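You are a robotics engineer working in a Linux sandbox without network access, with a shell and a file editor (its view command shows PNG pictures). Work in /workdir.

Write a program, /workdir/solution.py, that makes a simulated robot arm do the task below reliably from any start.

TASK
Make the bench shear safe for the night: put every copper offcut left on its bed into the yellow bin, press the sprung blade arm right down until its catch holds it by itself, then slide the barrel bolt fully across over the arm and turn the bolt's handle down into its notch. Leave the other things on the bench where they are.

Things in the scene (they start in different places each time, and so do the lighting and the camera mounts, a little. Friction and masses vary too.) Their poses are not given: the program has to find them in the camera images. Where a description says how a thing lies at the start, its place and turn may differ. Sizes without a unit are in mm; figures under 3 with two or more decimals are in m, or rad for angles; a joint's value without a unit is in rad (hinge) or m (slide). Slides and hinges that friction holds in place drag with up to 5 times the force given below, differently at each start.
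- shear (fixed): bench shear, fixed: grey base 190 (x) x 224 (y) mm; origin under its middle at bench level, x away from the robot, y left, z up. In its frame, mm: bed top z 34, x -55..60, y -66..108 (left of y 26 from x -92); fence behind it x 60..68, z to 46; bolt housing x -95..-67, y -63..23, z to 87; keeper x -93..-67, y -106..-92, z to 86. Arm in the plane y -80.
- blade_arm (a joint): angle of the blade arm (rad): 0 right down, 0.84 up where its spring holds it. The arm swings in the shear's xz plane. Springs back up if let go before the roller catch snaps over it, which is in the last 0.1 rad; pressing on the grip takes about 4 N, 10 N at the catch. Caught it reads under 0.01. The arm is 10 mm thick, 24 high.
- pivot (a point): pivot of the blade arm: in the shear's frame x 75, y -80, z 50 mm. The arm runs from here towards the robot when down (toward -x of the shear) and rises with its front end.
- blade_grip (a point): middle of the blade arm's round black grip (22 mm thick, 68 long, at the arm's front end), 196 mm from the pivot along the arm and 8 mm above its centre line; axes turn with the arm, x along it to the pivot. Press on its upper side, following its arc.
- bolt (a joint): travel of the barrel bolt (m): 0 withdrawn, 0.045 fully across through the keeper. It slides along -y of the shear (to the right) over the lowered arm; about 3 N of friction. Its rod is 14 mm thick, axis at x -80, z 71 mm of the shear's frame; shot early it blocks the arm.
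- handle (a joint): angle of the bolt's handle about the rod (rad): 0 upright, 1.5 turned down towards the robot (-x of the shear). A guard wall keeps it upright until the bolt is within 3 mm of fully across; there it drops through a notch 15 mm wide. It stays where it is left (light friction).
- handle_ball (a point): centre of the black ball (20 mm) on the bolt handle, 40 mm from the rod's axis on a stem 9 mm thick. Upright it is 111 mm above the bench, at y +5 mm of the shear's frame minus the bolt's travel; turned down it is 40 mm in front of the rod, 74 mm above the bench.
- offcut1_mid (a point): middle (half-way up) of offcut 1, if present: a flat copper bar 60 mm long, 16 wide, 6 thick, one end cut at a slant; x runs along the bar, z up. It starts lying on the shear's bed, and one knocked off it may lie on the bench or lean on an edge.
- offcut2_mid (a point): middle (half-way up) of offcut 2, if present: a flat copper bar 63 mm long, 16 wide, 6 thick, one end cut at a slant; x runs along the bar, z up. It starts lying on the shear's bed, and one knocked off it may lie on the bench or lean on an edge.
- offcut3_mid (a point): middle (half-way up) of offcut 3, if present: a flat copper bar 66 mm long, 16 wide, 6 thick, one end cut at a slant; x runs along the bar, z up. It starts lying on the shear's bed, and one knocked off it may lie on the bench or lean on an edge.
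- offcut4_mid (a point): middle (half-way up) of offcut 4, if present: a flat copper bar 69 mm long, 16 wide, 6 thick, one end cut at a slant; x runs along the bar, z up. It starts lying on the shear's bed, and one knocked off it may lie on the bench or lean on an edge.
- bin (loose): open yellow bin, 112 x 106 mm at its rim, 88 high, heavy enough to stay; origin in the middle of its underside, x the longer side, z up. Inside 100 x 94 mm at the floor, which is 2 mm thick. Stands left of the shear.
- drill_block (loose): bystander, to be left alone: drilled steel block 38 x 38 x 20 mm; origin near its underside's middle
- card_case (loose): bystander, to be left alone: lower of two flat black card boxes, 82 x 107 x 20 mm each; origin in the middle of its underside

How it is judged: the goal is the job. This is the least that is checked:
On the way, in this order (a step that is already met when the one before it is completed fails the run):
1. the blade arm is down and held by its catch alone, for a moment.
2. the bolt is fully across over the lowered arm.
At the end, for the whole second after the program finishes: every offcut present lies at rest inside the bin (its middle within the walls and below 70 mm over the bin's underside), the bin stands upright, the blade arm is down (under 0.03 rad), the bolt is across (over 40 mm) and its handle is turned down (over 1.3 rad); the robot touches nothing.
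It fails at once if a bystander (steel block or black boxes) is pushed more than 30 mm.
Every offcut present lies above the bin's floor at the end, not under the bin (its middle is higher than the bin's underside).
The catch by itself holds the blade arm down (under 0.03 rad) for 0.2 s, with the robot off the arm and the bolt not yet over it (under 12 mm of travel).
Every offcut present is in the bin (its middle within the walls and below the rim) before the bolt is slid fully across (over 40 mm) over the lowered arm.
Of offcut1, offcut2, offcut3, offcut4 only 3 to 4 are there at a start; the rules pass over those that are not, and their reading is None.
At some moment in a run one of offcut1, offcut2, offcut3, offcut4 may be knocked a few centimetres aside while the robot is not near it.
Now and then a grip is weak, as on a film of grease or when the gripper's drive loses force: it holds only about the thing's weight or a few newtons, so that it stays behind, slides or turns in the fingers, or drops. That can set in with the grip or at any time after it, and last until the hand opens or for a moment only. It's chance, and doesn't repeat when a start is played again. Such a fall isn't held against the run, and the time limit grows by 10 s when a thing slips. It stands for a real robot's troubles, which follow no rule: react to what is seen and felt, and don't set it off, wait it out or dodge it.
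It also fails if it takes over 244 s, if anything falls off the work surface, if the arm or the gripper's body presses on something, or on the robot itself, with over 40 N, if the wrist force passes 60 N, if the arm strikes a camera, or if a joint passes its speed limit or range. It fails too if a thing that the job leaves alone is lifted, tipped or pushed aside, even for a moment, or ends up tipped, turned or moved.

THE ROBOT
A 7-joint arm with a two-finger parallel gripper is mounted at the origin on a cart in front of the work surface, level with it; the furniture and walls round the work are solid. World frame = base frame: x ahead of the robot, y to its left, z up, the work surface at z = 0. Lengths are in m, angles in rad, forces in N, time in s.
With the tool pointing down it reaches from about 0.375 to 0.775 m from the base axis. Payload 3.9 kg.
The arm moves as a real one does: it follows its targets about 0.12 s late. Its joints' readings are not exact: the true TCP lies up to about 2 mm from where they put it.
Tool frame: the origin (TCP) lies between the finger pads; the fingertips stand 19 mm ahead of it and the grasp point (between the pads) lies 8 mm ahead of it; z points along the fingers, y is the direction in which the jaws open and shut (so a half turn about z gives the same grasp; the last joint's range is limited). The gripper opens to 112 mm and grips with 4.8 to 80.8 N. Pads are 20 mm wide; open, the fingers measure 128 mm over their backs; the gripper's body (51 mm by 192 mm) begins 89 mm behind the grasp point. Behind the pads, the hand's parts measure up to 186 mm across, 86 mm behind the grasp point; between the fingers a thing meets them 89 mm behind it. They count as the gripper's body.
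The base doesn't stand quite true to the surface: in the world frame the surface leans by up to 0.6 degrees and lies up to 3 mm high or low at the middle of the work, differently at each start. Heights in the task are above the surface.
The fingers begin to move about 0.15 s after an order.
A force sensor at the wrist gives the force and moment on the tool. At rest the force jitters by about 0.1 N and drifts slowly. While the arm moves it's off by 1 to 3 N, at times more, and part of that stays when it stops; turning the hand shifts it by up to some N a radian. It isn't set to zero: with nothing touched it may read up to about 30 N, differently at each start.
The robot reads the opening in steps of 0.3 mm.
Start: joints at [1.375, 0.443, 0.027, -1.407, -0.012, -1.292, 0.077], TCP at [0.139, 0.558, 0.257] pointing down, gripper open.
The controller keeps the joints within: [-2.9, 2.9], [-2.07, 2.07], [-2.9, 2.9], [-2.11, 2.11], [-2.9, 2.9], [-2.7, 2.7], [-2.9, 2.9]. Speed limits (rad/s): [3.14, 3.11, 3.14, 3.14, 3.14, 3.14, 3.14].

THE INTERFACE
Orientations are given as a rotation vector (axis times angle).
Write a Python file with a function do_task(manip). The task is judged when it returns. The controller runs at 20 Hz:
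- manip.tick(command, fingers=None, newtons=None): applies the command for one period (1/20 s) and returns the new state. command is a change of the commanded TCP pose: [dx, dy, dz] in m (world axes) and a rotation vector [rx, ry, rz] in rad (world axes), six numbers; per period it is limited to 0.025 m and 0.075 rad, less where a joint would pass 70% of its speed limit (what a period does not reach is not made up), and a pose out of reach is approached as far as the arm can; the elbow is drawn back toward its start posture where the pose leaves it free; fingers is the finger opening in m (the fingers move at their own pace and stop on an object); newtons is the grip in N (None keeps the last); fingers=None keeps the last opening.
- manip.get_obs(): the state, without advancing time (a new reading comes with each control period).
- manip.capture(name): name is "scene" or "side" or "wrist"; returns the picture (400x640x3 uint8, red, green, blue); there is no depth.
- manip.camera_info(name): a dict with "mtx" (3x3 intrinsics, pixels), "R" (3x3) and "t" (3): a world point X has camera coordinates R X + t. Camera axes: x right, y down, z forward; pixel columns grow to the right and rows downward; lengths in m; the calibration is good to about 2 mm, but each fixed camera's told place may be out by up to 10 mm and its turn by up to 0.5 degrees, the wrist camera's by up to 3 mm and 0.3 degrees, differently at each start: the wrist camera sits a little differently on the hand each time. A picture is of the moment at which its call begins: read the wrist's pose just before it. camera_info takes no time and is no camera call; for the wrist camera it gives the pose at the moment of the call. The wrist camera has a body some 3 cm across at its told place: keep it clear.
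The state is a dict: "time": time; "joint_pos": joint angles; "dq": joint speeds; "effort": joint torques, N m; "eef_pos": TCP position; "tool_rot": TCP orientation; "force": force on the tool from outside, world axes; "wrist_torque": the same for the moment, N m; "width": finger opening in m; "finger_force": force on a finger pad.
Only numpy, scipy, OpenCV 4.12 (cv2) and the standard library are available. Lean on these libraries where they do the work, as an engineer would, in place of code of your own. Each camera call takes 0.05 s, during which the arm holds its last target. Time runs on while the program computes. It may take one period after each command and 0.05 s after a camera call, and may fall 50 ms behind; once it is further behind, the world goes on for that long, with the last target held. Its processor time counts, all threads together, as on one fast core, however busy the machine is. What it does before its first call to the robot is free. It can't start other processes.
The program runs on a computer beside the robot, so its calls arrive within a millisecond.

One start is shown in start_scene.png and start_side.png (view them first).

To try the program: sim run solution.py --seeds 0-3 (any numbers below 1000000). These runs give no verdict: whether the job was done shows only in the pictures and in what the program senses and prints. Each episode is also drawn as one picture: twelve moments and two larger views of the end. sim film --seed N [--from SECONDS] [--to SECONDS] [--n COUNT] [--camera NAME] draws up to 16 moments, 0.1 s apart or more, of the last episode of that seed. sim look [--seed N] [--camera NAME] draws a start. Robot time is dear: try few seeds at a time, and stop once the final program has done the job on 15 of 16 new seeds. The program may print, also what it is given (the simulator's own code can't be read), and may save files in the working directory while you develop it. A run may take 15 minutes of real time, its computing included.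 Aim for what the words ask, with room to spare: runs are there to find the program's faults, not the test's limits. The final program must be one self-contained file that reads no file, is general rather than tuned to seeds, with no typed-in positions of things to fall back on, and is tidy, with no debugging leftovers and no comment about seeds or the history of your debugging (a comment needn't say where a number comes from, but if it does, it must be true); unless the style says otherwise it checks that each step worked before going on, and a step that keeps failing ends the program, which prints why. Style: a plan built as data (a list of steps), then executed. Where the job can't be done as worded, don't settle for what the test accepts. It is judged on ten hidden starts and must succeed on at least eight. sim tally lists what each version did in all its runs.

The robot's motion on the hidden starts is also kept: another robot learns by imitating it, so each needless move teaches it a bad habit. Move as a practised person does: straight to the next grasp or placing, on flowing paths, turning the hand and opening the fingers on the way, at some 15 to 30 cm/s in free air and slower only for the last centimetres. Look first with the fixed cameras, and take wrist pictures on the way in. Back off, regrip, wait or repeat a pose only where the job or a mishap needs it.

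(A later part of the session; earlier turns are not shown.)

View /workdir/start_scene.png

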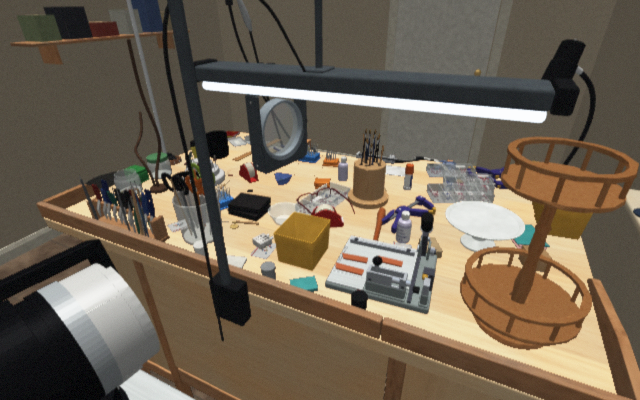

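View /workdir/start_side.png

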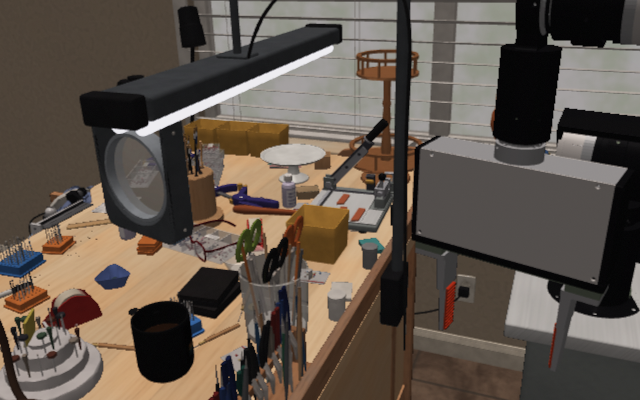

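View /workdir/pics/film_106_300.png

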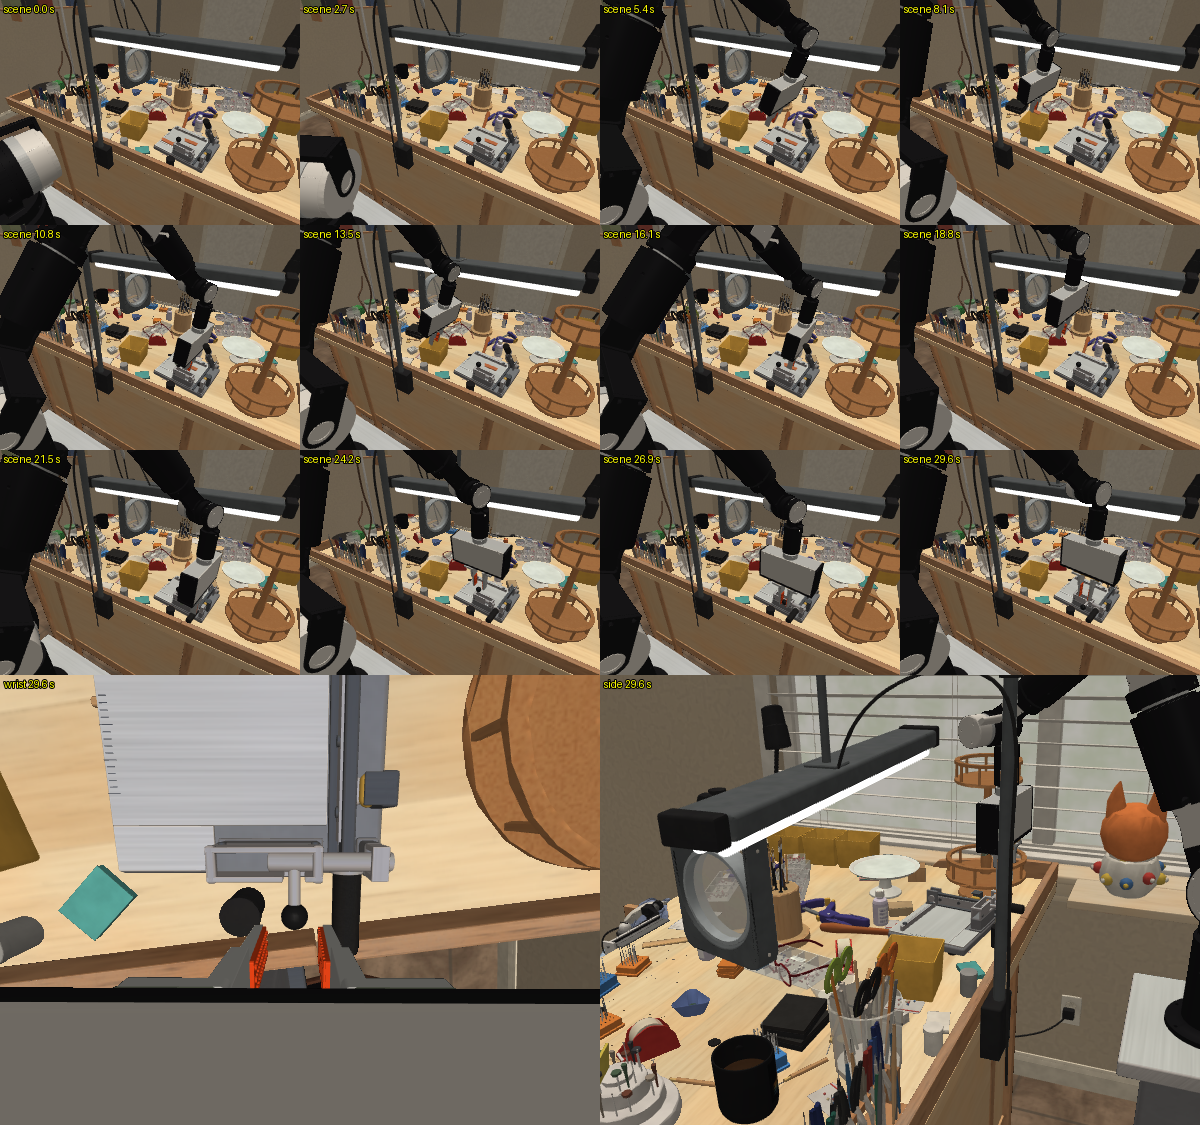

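```bash
cd /workdir && md5sum solution.py && sim run solution.py --seeds 400-403
```

```text
1cdc876918fdbe93477e9e4a1ed2c747  solution.py
seed 400: ran (29.3 s)
  peaks (forces smoothed over 0.04 s; joint_speed as a share of its limit): {'wrist_N': 21.27, 'joint_speed': 0.34}
  printed:
    Done: offcuts binned, blade arm latched, bolt across, handle down.
seed 401: ran (28.75 s)
  peaks (forces smoothed over 0.04 s; joint_speed as a share of its limit): {'wrist_N': 19.7, 'joint_speed': 0.32}
  printed:
    Done: offcuts binned, blade arm latched, bolt across, handle down.
seed 402: ran (28.4 s)
  peaks (forces smoothed over 0.04 s; joint_speed as a share of its limit): {'wrist_N': 17.41, 'joint_speed': 0.35}
  printed:
    Done: offcuts binned, blade arm latched, bolt across, handle down.
seed 403: ran (28.65 s)
  peaks (forces smoothed over 0.04 s; joint_speed as a share of its limit): {'wrist_N': 19.01, 'joint_speed': 0.32}
  printed:
    Done: offcuts binned, blade arm latched, bolt across, handle down.
seed 400 drawn, picture: /workdir/pics/film_110_400.png
seed 401 drawn, picture: /workdir/pics/film_110_401.png
seed 402 drawn, picture: /workdir/pics/film_110_402.png
seed 403 drawn, picture: /workdir/pics/film_110_403.png
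4 run
```

View /workdir/pics/film_110_400.png

```bash
cd /workdir && cat > ends.py <<'E'
import sys, cv2, glob, numpy as np
rows=[]
for s in sys.argv[1:]:
    f=sorted(glob.glob(f'pics/film_*_{s}.png'), key=lambda p:int(p.split('_')[1]))[-1]
    im=cv2.imread(f)
    r=np.hstack([im[675:1000,:600], im[800:1125,600:], cv2.resize(im[450:675,900:],(433,325))])
    cv2.putText(r,s,(500,25),0,0.8,(0,0,255),2)
    rows.append(r)
cv2.imwrite('d/ends.png',np.vstack(rows))
E
python3 ends.py 401 402 403
```

View /workdir/d/ends.png

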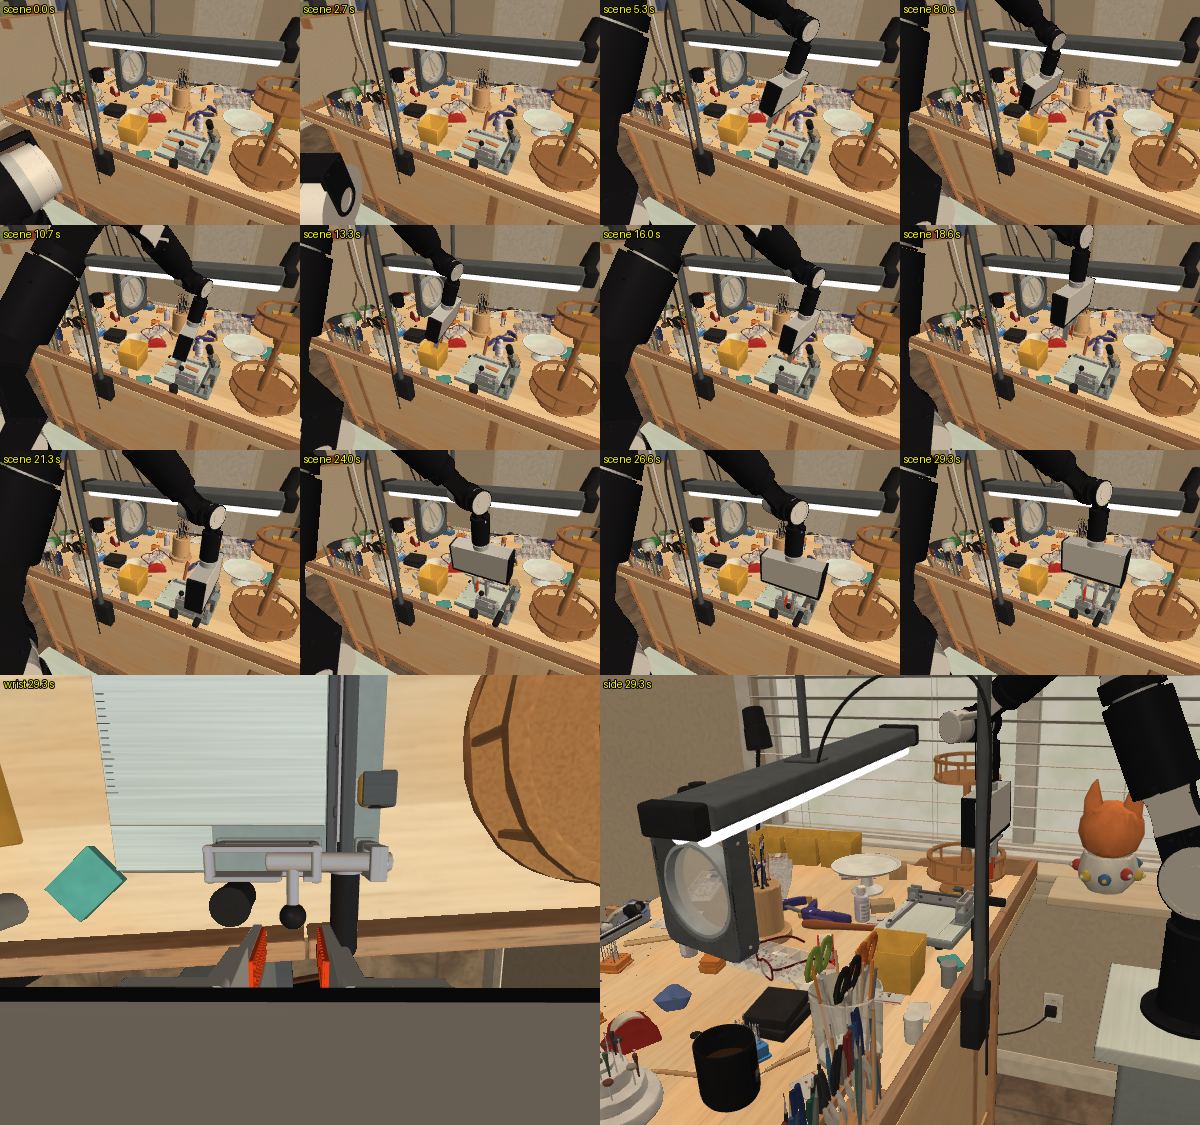

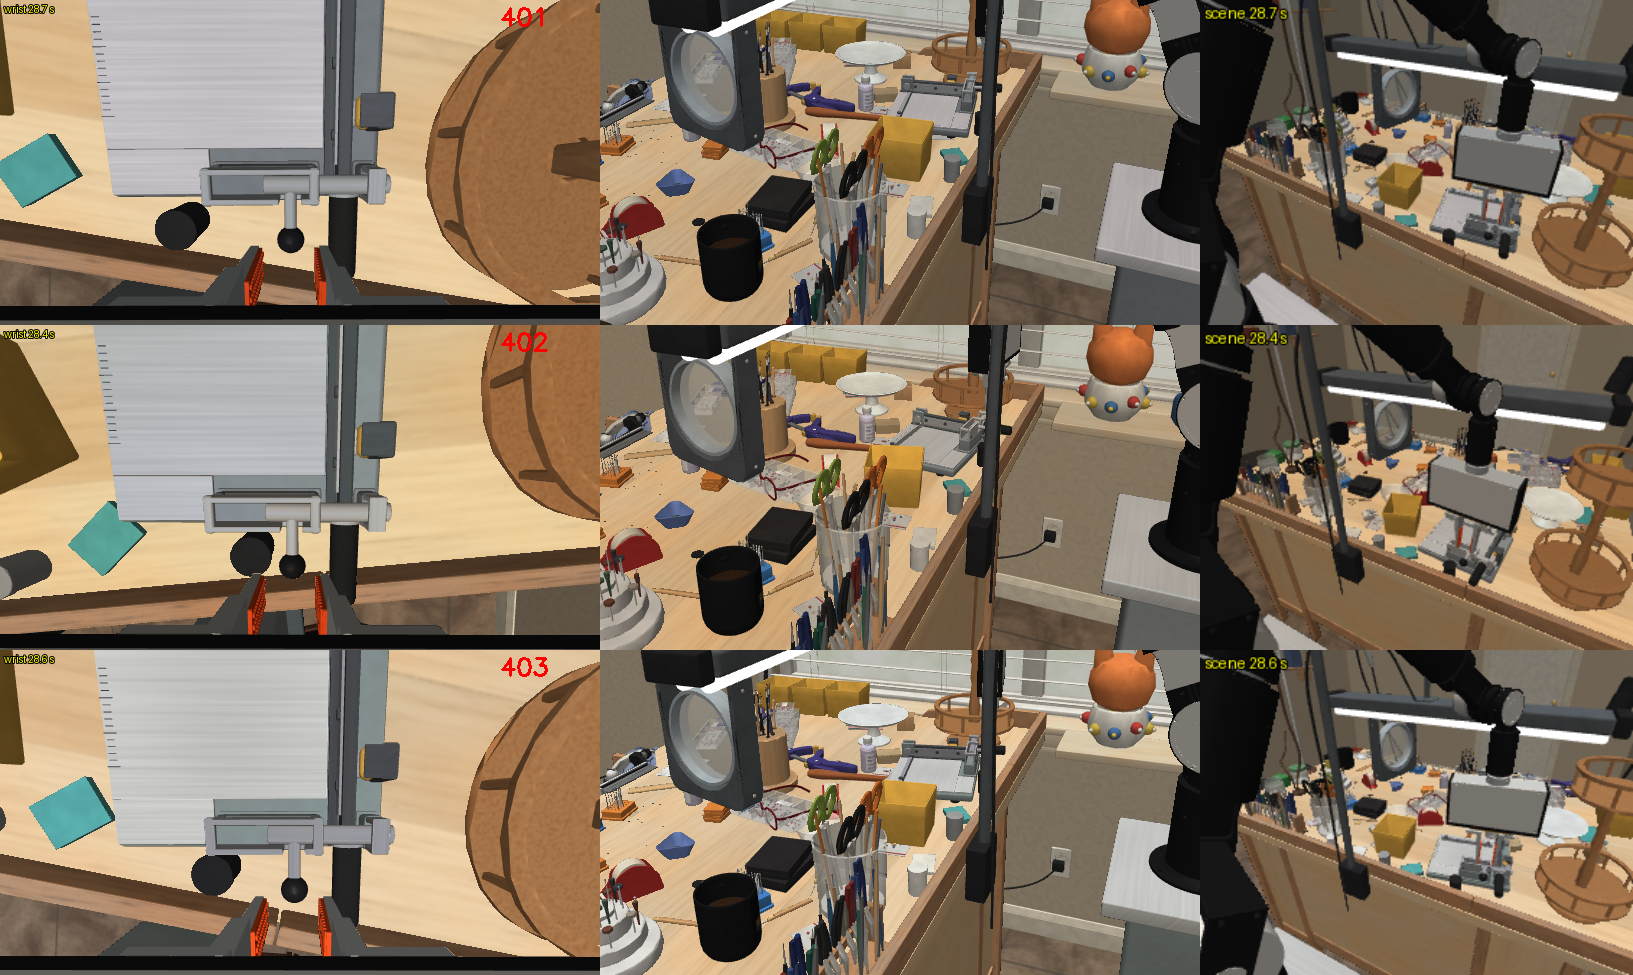

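```bash
cd /workdir && sim run solution.py --seeds 404-407 && python3 ends.py 404 405 406 407
```

View /workdir/d/ends.png

```text
seed 404: ran (32.05 s, 0.05 s of it while the program computed)
  peaks (forces smoothed over 0.04 s; joint_speed as a share of its limit): {'wrist_N': 19.71, 'joint_speed': 0.33}
  printed:
    bin offcut 1 (if there is one): the offcut slipped out of the fingers
    Done: offcuts binned, blade arm latched, bolt across, handle down.
seed 405: ran (33.5 s)
  peaks (forces smoothed over 0.04 s; joint_speed as a share of its limit): {'wrist_N': 16.66, 'joint_speed': 0.32}
  printed:
    Done: offcuts binned, blade arm latched, bolt across, handle down.
seed 406: ran (38.49 s, 0.09 s of it while the program computed)
  peaks (forces smoothed over 0.04 s; joint_speed as a share of its limit): {'wrist_N': 28.89, 'joint_speed': 0.33}
  printed:
    bin offcut 1 (if there is one): the fingers did not close on the offcut
    Done: offcuts binned, blade arm latched, bolt across, handle down.
seed 407: ran (32.96 s, 0.06 s of it while the program computed)
  peaks (forces smoothed over 0.04 s; joint_speed as a share of its limit): {'wrist_N': 19.63, 'joint_speed': 0.33}
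  printed:
    Done: offcuts binned, blade arm latched, bolt across, handle down.
seed 404 drawn, picture: /workdir/pics/film_114_404.png
seed 405 drawn, picture: /workdir/pics/film_114_405.png
seed 406 drawn, picture: /workdir/pics/film_114_406.png
seed 407 drawn, picture: /workdir/pics/film_114_407.png
4 run
```

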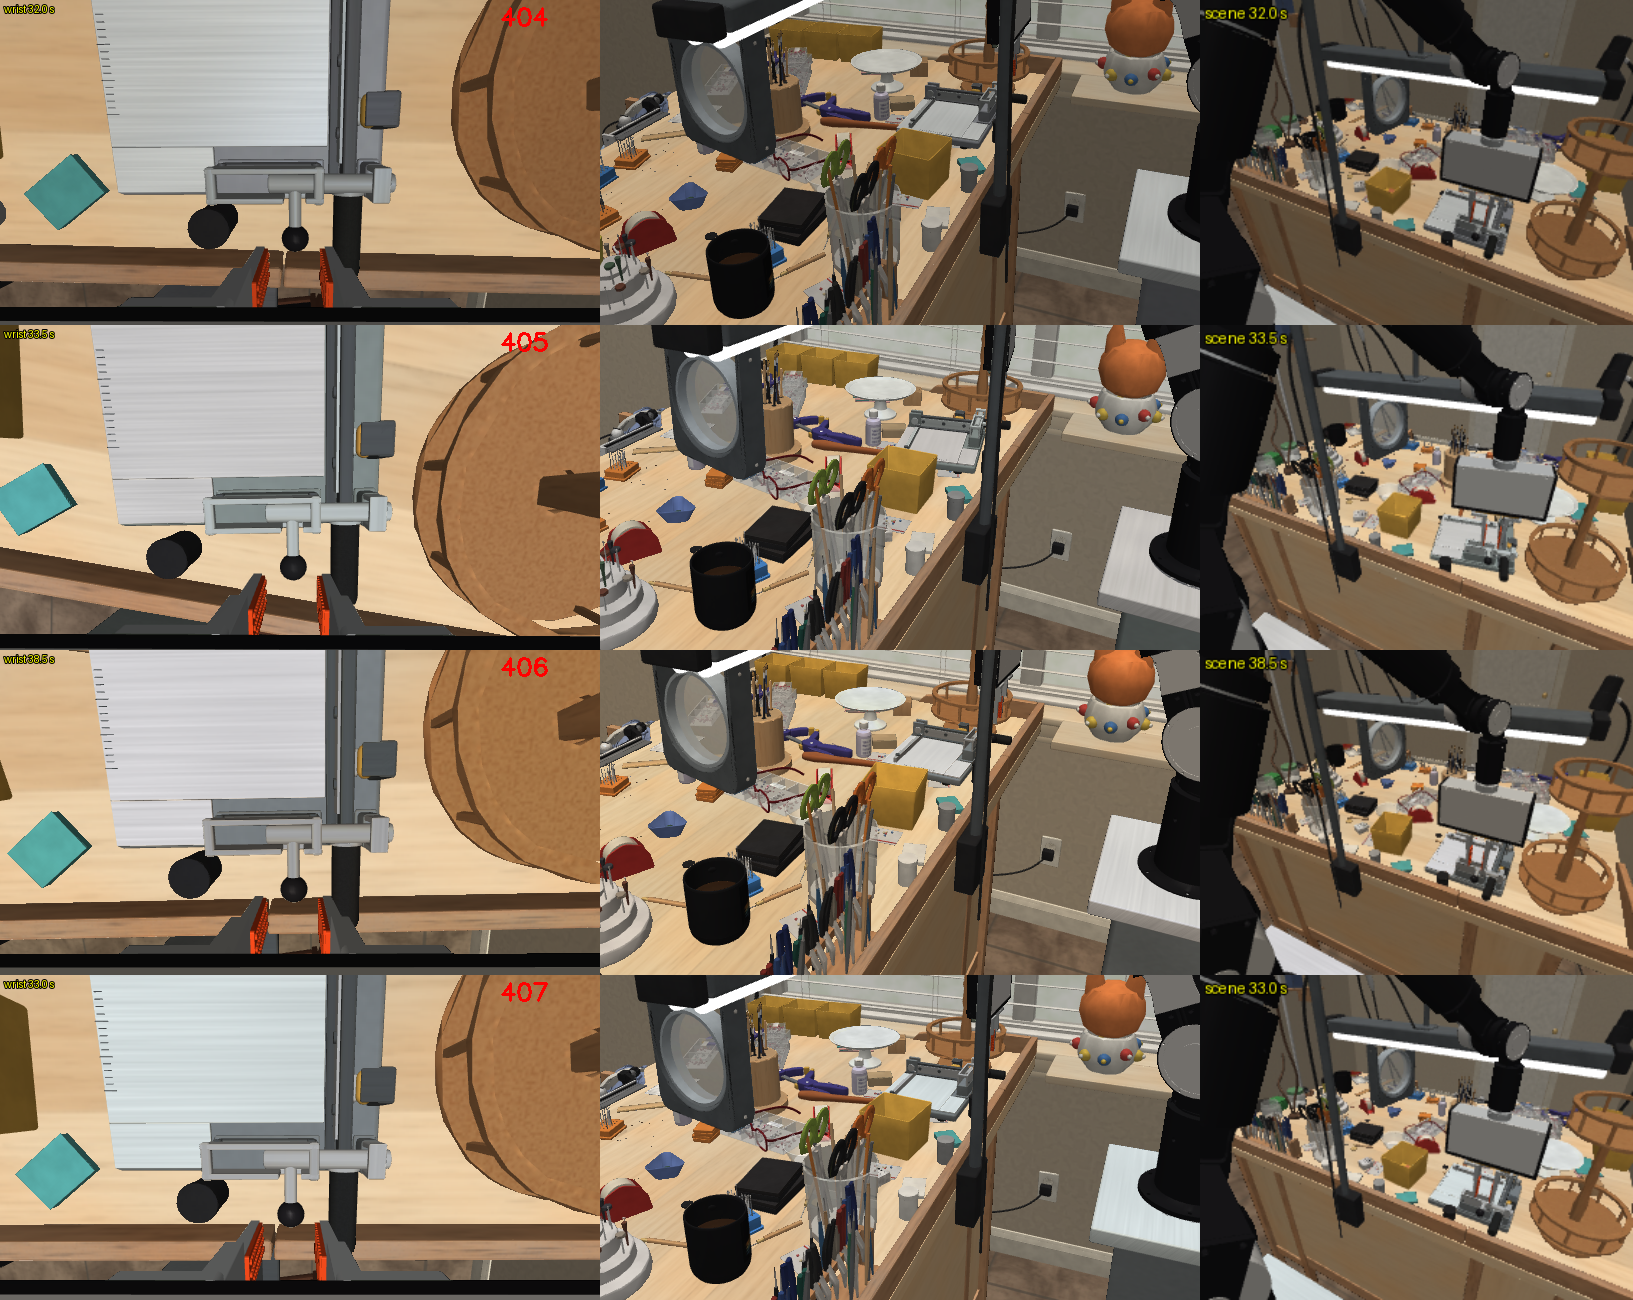

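```bash
cd /workdir && sim film --seed 406 --from 4.5 --to 12 --n 16 --camera wrist; sim film --seed 404 --from 6 --to 23 --n 16 --camera wrist
```

```text
picture: /workdir/pics/part_4_406.png
picture: /workdir/pics/part_5_404.png
```

View /workdir/pics/part_4_406.png

View /workdir/pics/part_5_404.png

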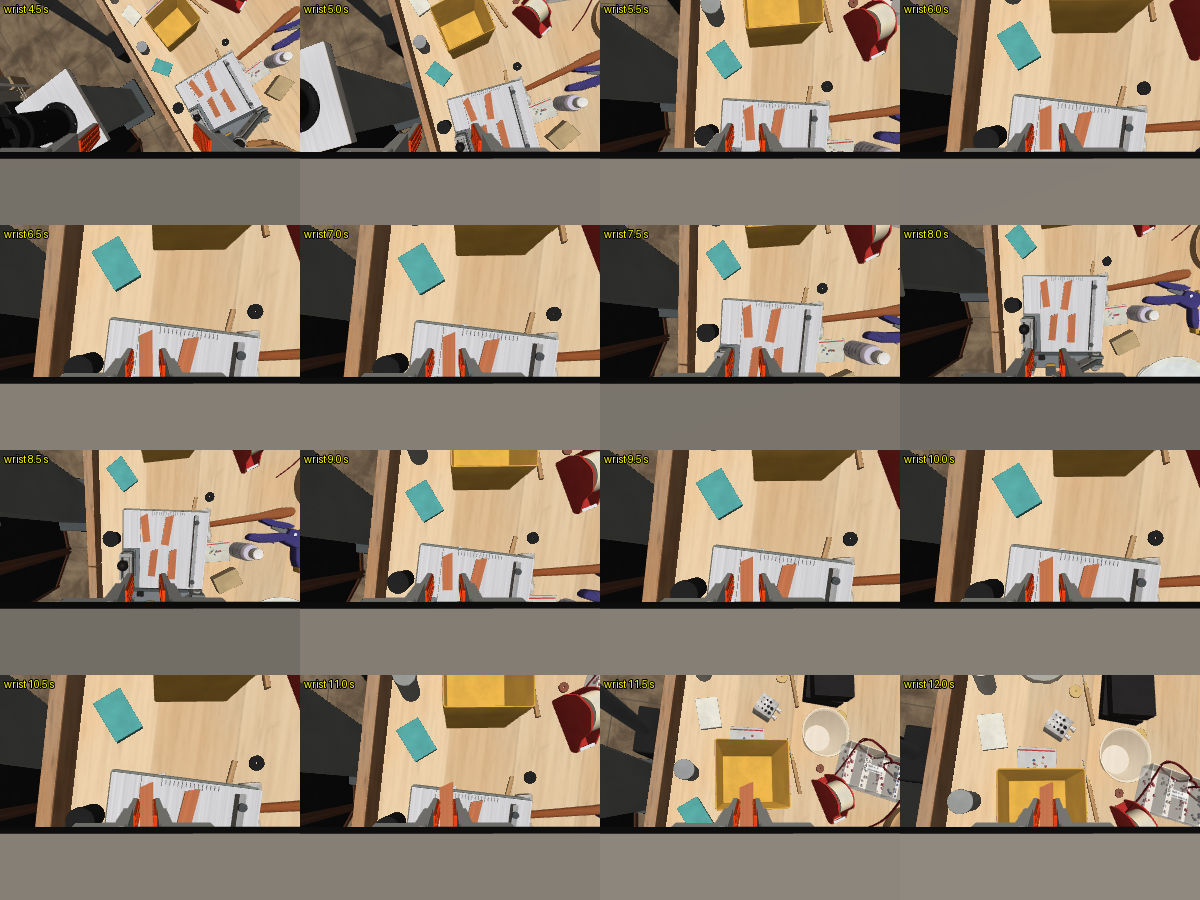

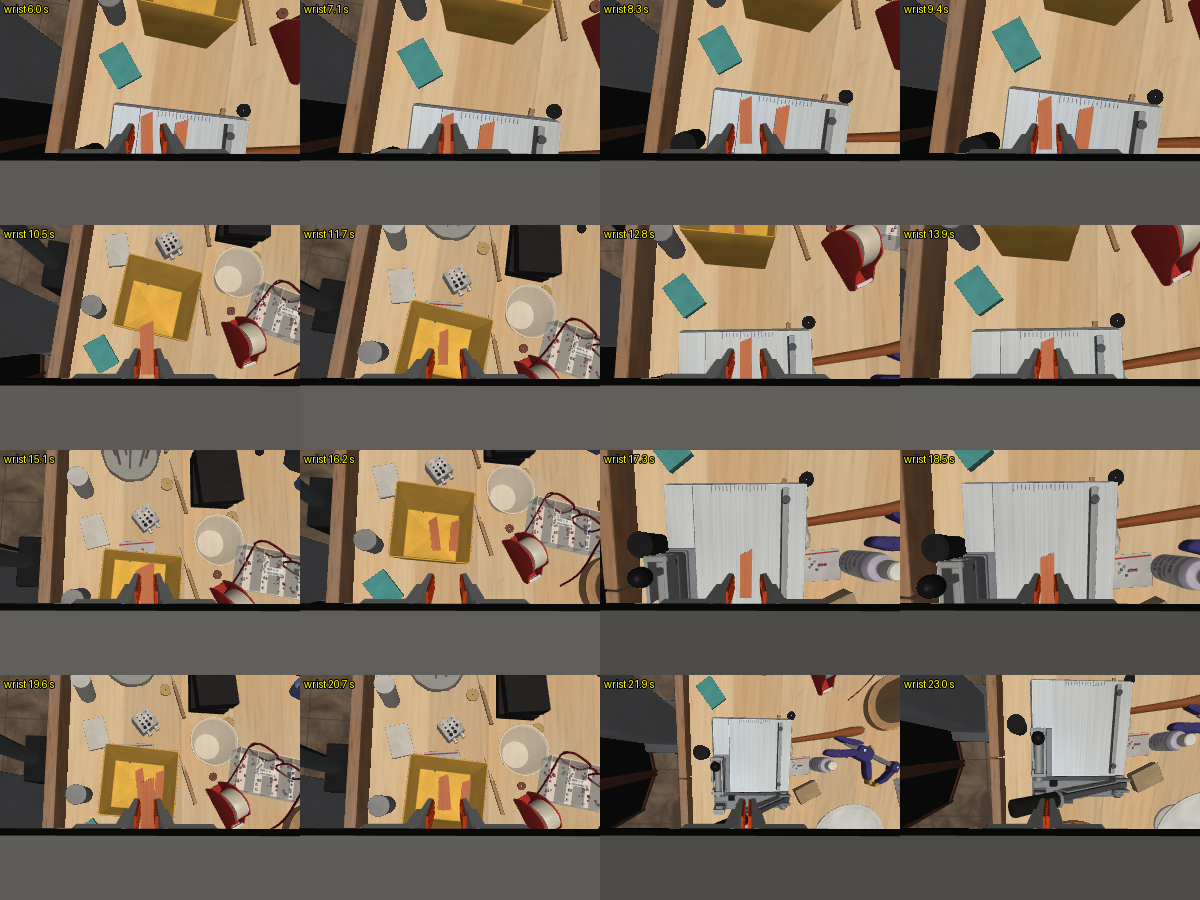

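```bash
cd /workdir && sim film --seed 406 --from 5.9 --to 7.0 --n 12 --camera wrist; cat dev.py; cat an.py
```

```text
picture: /workdir/pics/part_6_406.png
import sys,pickle,zlib,numpy as np,traceback
sys.path.insert(0,'/workdir')
import solution as S
np.set_printoptions(precision=4,suppress=True,linewidth=170)
class Log:
    def __init__(s,m):s.m=m;s.L=[];s.P=[];s.job=None
    def get_obs(s):return s.m.get_obs()
    def camera_info(s,n):return s.m.camera_info(n)
    def capture(s,n):
        o=s.m.get_obs();c=s.m.camera_info(n);im=s.m.capture(n);s.P.append((n,c,im,o));return im
    def tick(s,*a):
        o=s.m.tick(*a);s.L.append((s.job.arm.command,o,a));return o
def do_task(m):
    g=Log(m);EV=[]
    def hook(n):
        f=getattr(S.Job,n)
        def w(j,*a,**k):
            g.job=j;t=m.get_obs()['time']
            try:return f(j,*a,**k)
            finally:
                o=m.get_obs();EV.append((n,t,o['time'],j.shear,j.bin,list(j.bars),j.camera_offset,len(g.P),j.unplaced,j.ball,j.blade,a if n=='pick' else None))
                if n in('look_round',):print('%.1f'%t,n,len(j.bars))
        setattr(S.Job,n,w)
    for n in 'look_first glance look_round choose_grasp pick carry_to_bin leave_bed_clear latch_blade take_ball shoot_bolt turn_handle let_go_ball'.split():hook(n)
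    try:S.do_task(g)
    except BaseException:print(traceback.format_exc()[-900:]);raise
    finally:
        k=zlib.crc32(g.P[1][1]['t'].tobytes());print('log',k)
        pickle.dump((g.L,g.P,EV),open('logs/%d.pkl'%k,'wb'))
import sys,pickle,numpy as np,cv2
from solution import *
np.set_printoptions(precision=1,suppress=True,linewidth=190,legacy='1.25')
L,P,EV=pickle.load(open('logs/%s.pkl'%sys.argv[1],'rb'))
T=np.array([o['time'] for _,o,_ in L]);Q=np.array([o['joint_pos'] for _,o,_ in L]);g=arm_clearance(Q)
print('min clear',g.min(),T[g.argmin()],'gaps',[(round(T[i],1),round(d,2)) for i,d in enumerate(np.diff(T)) if d>.11])
if len(sys.argv)==2:
  for e in EV:
    if e[0]=='glance':print('   %.1f glance'%e[1],e[3].pose*1000,e[8],[(b.middle*1000).round().tolist() for b in e[5]])
    else:print(e[0],'%.2f %.2f'%e[1:3],e[9]*[1000,100],e[10],(np.r_[e[11][0].pose,e[11][0].opening]*1000) if e[11] else '')
  I=[p[2][...,::-1].copy() for p in P[2:]]
  for im,p in zip(I,P[2:]):cv2.putText(im,'%.1f'%p[3]['time'],(5,390),0,1,(0,255,0),2)
  while len(I)%4:I.append(I[0]*0)
  cv2.imwrite('d/a.png',cv2.resize(np.vstack([np.hstack(I[i:i+4]) for i in range(0,len(I),4)]),None,fx=.75,fy=.75,interpolation=cv2.INTER_AREA))
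else:
  a,b=map(float,sys.argv[2:4]);st=int(sys.argv[4]) if len(sys.argv)>4 else 1
  f0=None
  for (c,o,arg),gg in list(zip(L,g))[::st]:
    if a<=o['time']<=b:
        sh=[e for e in EV if e[2]<=o['time']][-1][3]
        if f0 is None:f0=o['force']
        tip=o['eef_pos']+Rotation.from_rotvec(o['tool_rot']).apply([0,0,TIP])
        print('%.2f'%o['time'],sh.local(tip)*1000,'err',(c[:3]-o['eef_pos'])@sh.rot*1000,'F',(o['force']-f0)@sh.rot,'w %.1f ff %.1f cl %d'%(o['width']*1000,o['finger_force'],gg*1000))
```

View /workdir/pics/part_6_406.png

```bash
cd /workdir && sim run dev.py --seeds 406 | grep -v drawn
```

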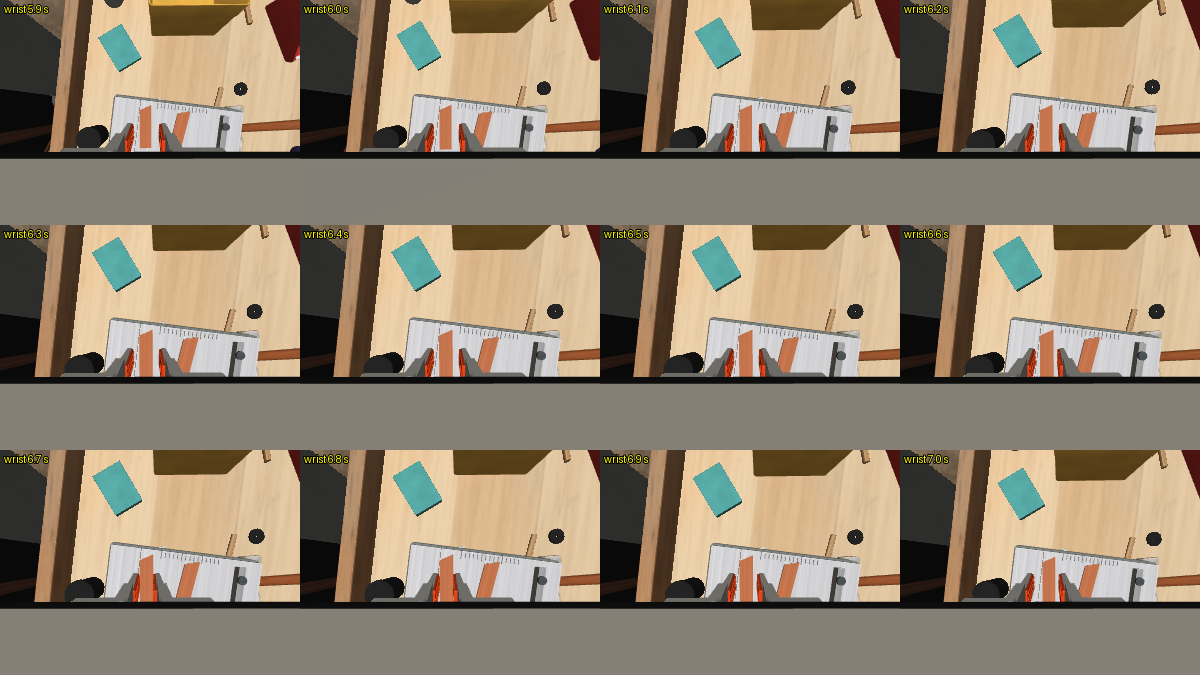

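```text
seed 406: ran (33.96 s, 0.11 s of it while the program computed)
  peaks (forces smoothed over 0.04 s; joint_speed as a share of its limit): {'wrist_N': 30.69, 'joint_speed': 0.33}
  printed:
    Done: offcuts binned, blade arm latched, bolt across, handle down.
    log 1083376653
1 run
```

```bash
cd /workdir && python3 an.py 1083376653 6.0 7.2; python3 an.py 1083376653 | grep -E "pick|clear"; cat > cl.py <<'E'
import pickle,glob,os,numpy as np
np.set_printoptions(precision=1,suppress=True,linewidth=200)
fs=sorted(glob.glob('logs/*.pkl'),key=os.path.getmtime)[-14:]
for f in fs:
    try:L,P,EV=pickle.load(open(f,'rb'))
    except Exception as e:continue
    for i in range(1,len(L)-10):
        a,b=L[i][2],L[i-1][2]
        if a[1]==0.0 and a[2]==25 and not(b[1]==0.0 and b[2]==25):
            f0=L[i-12][1]['force'][2]
            print(f[5:9],'%.1f'%L[i][1]['time'],'w',np.array([L[j][1]['width']*1000 for j in range(i-1,i+9)]),'ff',np.array([L[j][1]['finger_force'] for j in range(i-1,i+9)]),'Fz %.0f'%max(L[j][1]['force'][2]-f0 for j in range(i-3,i+8)))
E
python3 cl.py
```

```text
min clear 0.02315577162040811 13.9083 gaps []
6.01 [-43.3  70.4  66.2] err [-1.  -0.1 -7.8] F [0. 0. 0.] w 30.0 ff 0.0 cl 27
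6.06 [-43.5  70.4  61.2] err [-0.9 -0.1 -8.1] F [-0.2  0.3 -0.2] w 30.0 ff 0.0 cl 27
6.11 [-43.8  70.5  55.8] err [-0.7 -0.1 -7.5] F [ 0.   0.3 -0.8] w 30.0 ff 0.0 cl 27
6.16 [-44.1  70.6  50.8] err [-0.3 -0.2 -6.1] F [ 0.8 -0.1 -1. ] w 30.0 ff 0.0 cl 28
6.21 [-44.4  70.7  46.6] err [-0.  -0.4 -4.6] F [ 0.6 -0.5 -1.3] w 30.0 ff 0.0 cl 28
6.26 [-44.6  70.7  43.3] err [ 0.1 -0.4 -3.2] F [-0.1 -0.1 -1.3] w 30.0 ff 0.0 cl 28
6.31 [-44.6  70.7  41. ] err [ 0.2 -0.4 -2.4] F [-0.1  0.2 -0.8] w 30.0 ff 0.0 cl 28
6.36 [-44.6  70.7  39.5] err [ 0.1 -0.4 -1.8] F [-0.3 -0.1 -0.7] w 30.0 ff 0.0 cl 29
6.41 [-44.5  70.7  38.6] err [ 0.1 -0.3 -1.5] F [-0.8  0.3  8.2] w 30.0 ff 4.7 cl 29
6.46 [-44.5  70.7  38.5] err [ 0.  -0.3 -1.7] F [-1.8  0.7 12.4] w 30.0 ff 6.4 cl 29
6.51 [-44.5  70.7  38.5] err [-0.   0.   0.7] F [-2.8  0.9 14. ] w 30.0 ff 7.4 cl 29
6.56 [-44.5  70.7  38.5] err [-0.   0.   0.7] F [-3.7  1.2 15.5] w 30.0 ff 8.1 cl 29
6.61 [-45.3  70.6  38.4] err [0.8 0.1 0.8] F [-10.2   0.5  21.4] w 27.4 ff 11.0 cl 29
6.66 [-45.7  70.4  38.3] err [1.1 0.3 0.9] F [-6.7  0.6 24.3] w 22.4 ff 12.4 cl 30
6.71 [-45.6  70.3  38.3] err [1.  0.4 0.9] F [-6.2  0.3 25.4] w 16.7 ff 13.3 cl 30
6.76 [-45.6  70.2  38.3] err [1.  0.4 0.9] F [-6.4  0.1 27.6] w 15.7 ff 25.2 cl 30
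6.81 [-45.6  70.2  38.3] err [1.  0.4 1.4] F [-7.5  0.9 30.7] w 15.7 ff 25.6 cl 30
6.86 [-45.6  70.2  38.4] err [1.  0.4 2.8] F [-6.1  0.4 20.6] w 15.7 ff 23.8 cl 30
6.91 [-45.3  70.2  38.7] err [0.7 0.4 5.5] F [-2.3 -0.1  2.6] w 15.4 ff 24.9 cl 30
6.96 [-45.1  70.6  39.7] err [0.5 0.1 8.9] F [ 0.5 -0.5 -2.2] w 15.4 ff 25.0 cl 30
7.01 [-46.6  71.5  42.5] err [ 2.  -0.8 12.2] F [-0.1  0.2 -2.9] w 15.4 ff 25.0 cl 30
7.06 [-48.4  72.5  47.5] err [ 3.8 -1.2 14.1] F [-1.9  0.4 -2.6] w 15.4 ff 25.0 cl 30
7.11 [-48.3  72.9  54.7] err [ 4.1  0.3 14. ] F [-0.8  0.3 -2. ] w 15.4 ff 25.0 cl 30
7.16 [-47.1  73.3  62.9] err [ 3.7  4.1 12.5] F [-0.4  0.3 -1.4] w 15.4 ff 25.0 cl 30
min clear 0.02315577162040811 13.9083 gaps []
pick 5.71 6.71 [3. 0.] 0.84 [ 514.5 -160.9   53.5 1699.7  198.3   25.7   30. ]
pick 9.76 10.91 [3. 0.] 0.84 [ 560.8 -167.6   55.3 1443.1  248.   -31.8   30. ]
pick 14.26 15.41 [3. 0.] 0.84 [ 531.2 -237.8   53.9 1483.7   49.8   -4.3   30. ]
pick 19.06 20.21 [3. 0.] 0.84 [ 574.9 -240.3   54.3 1562.3   50.    -0.4   30. ]
leave_bed_clear 22.26 24.06 [3. 0.] 0.84 
3906 6.5 w [30.  30.  30.  30.  27.4 22.2 16.4 14.1 14.1 14.4] ff [ 0.   0.   0.   0.   0.   0.   0.2 25.  25.  25. ] Fz 7
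3906 7.7 w [20.1 21.4 21.7 21.9 19.3 14.4  8.4  3.1  1.   0.5] ff [0. 0. 0. 0. 0. 0. 0. 0. 0. 0.] Fz 4
3906 11.7 w [30.  30.  30.  30.  27.4 22.4 16.4 15.1 15.1 15.1] ff [ 2.4  4.1  4.   4.   3.   3.1  2.9 25.6 25.7 25.8] Fz 8
3906 22.6 w [23.  23.  23.  23.  20.4 15.4 15.1 15.1 15.1 15.1] ff [ 0.   0.   0.   0.   0.  21.2 25.  25.  25.  25. ] Fz 2
3906 26.9 w [30.  30.  30.  30.  27.4 22.2 16.4 15.1 15.1 15.1] ff [ 0.   0.   0.   0.   0.   0.   0.1 25.  25.  25. ] Fz 1
3906 41.5 w [42.5 42.5 42.5 42.5 39.9 35.  29.  23.  17.  15.9] ff [ 3.3  4.   3.9  3.9  3.   2.4  2.   2.2 11.4 23. ] Fz 8
3906 48.0 w [30.  30.  30.  30.  27.4 22.4 16.4 14.9 14.9 14.9] ff [ 3.6  4.5  4.3  4.3  3.4  2.7  2.2 27.9 27.8 28. ] Fz 9
4044 6.5 w [30.  30.  30.  30.  27.4 22.4 16.7 15.7 15.7 15.7] ff [ 1.2  3.3  5.2  6.9  7.5  9.6 10.8 25.5 26.1 26.8] Fz 28
4044 15.6 w [30.  30.  30.  30.  27.4 22.4 16.4 15.1 15.1 15.1] ff [ 3.4  3.7  3.9  4.3  3.8  3.   2.7 27.8 27.8 27.9] Fz 9
4044 19.6 w [30.  30.  30.  30.  27.4 22.2 16.4 15.1 15.1 15.1] ff [ 0.   0.   0.   0.1  0.4  0.8  1.4 25.  25.2 25.3] Fz 7
4044 32.2 w [30.  30.  30.  30.  27.4 22.4 16.7 15.7 15.7 15.7] ff [ 5.3  9.6  9.8 10.   7.8  9.   8.8 24.9 25.  25.1] Fz 20
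4044 38.1 w [30.  30.  30.  30.  27.4 22.4 16.4 10.4  5.7  5.7] ff [ 3.8  3.3  3.   2.6  2.4  2.1  2.2  2.3 25.1 25.1] Fz 8
1042 6.5 w [30.  30.  30.  30.  27.4 22.2 16.4 15.1 15.1 15.1] ff [ 0.   0.   0.   0.   0.   0.   0.1 25.  25.  25. ] Fz 7
1042 11.0 w [30.  30.  30.  30.  27.4 22.2 16.4 15.4 15.4 15.4] ff [ 0.   0.   0.   0.   0.   0.   0.1 25.  25.  25. ] Fz 3
1042 15.9 w [30.  30.  30.  30.  27.4 22.2 16.4 15.4 15.4 15.4] ff [ 0.   0.   0.   0.   0.   0.   0.4 25.  25.  25. ] Fz 4
2026 6.4 w [30.  30.  30.  30.  27.4 22.4 16.7 15.4 15.4 15.4] ff [ 5.3  6.2  7.   7.9  8.7  8.5  9.7 26.3 26.6 26.9] Fz 24
2026 10.4 w [30.  30.  30.  30.  27.4 22.4 16.7 15.4 15.4 15.4] ff [ 0.4  1.4  2.4  3.4  5.8  6.9  7.2 26.  26.1 26.4] Fz 17
2026 16.8 w [30.  30.  30.  30.  27.4 22.4 16.7 15.7 15.7 15.7] ff [ 2.4  8.8  8.4  8.6 10.2  9.   8.5 26.4 26.4 26.4] Fz 21
3228 6.5 w [30.  30.  30.  30.  27.4 22.2 16.4 14.6 14.6 14.6] ff [ 0.   0.   0.   0.   0.   0.   0.5 25.  25.  25. ] Fz 6
3228 12.1 w [30.  30.  30.  30.  27.4 22.4 16.7 15.4 15.4 15.4] ff [ 4.5  5.4  5.7  6.1  5.4  6.1  6.7 25.4 25.5 25.6] Fz 13
3228 16.4 w [30.  30.  30.  30.  27.4 22.2 16.4 15.4 15.4 15.4] ff [ 0.   0.   0.   0.   0.   0.   0.1 25.  25.  25. ] Fz 4
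3228 27.4 w [23.  23.  23.  23.  20.4 15.7 15.7 15.7 15.7 15.7] ff [ 5.8  6.4  6.   6.2  8.  31.9 30.1 30.  30.  29. ] Fz 27
3117 6.5 w [30.  30.  30.  30.  27.4 22.2 16.4 15.1 15.1 15.1] ff [ 0.  0.  0.  0.  0.  0.  0. 25. 25. 25.] Fz 5
3117 10.3 w [30.  30.  30.  30.  27.4 22.2 16.4 15.1 15.1 15.1] ff [ 0.  0.  0.  0.  0.  0.  0. 25. 25. 25.] Fz 5
3117 14.2 w [30.  30.  30.  30.  27.4 22.2 16.4 15.4 15.4 15.4] ff [ 0.  0.  0.  0.  0.  0.  0. 25. 25. 25.] Fz 4
3117 16.9 w [30.  30.  30.  30.  27.4 22.4 16.7 15.7 15.7 15.7] ff [ 7.4  8.1  8.2  8.4  6.6  6.6  6.8 25.1 25.2 25.2] Fz 17
3117 21.2 w [30.  30.  30.  30.  27.4 22.2 16.4 15.4 15.4 15.4] ff [ 0.  0.  0.  0.  0.  0.  0. 25. 25. 25.] Fz 0
3117 24.4 w [30.  30.  30.  30.  27.4 22.4 16.7 15.7 15.7 15.7] ff [ 4.1  6.3  6.7  6.6  5.9  5.5  5.9 25.1 25.2 25.2] Fz 14
2376 7.9 w [30.  30.  30.  30.  27.4 22.2 16.4 14.6 14.6 14.6] ff [ 0.   0.   0.   0.   0.   0.   0.1 25.  25.  25. ] Fz 5
2376 13.6 w [41.2 41.2 41.2 41.2 38.6 33.7 27.9 25.6 25.3 28.2] ff [ 3.8  5.6  6.1  7.3  6.3 14.2 22.4 33.5 33.8  2.4] Fz 25
2376 18.6 w [30.  30.  30.  30.  27.4 22.4 16.4 15.7 15.7 15.7] ff [ 7.3  6.9  6.6  6.5  6.4  6.1  5.8 26.1 26.1 26.3] Fz 15
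2376 23.4 w [30.  30.  30.  30.  27.4 22.2 16.4 15.4 15.4 15.4] ff [ 0.   0.   0.   0.   0.   0.   0.4 25.  25.  25. ] Fz 2
1083 6.5 w [30.  30.  30.  30.  27.4 22.4 16.7 15.7 15.7 15.7] ff [ 4.7  6.4  7.4  8.1 11.  12.4 13.3 25.2 25.6 23.8] Fz 32
1083 10.6 w [30.  30.  30.  30.  27.4 22.2 16.4 15.4 15.4 15.4] ff [ 0.   0.   0.   0.   0.   0.4  1.5 25.  25.1 25.2] Fz 9
1083 15.1 w [30.  30.  30.  30.  27.4 22.2 16.4 15.4 15.4 15.4] ff [ 0.  0.  0.  0.  0.  0.  0. 25. 25. 25.] Fz 4
1083 19.9 w [30.  30.  30.  30.  27.4 22.2 16.4 15.4 15.4 15.4] ff [ 0.   0.   0.   0.   0.   0.   0.1 25.  25.  25. ] Fz 3
```

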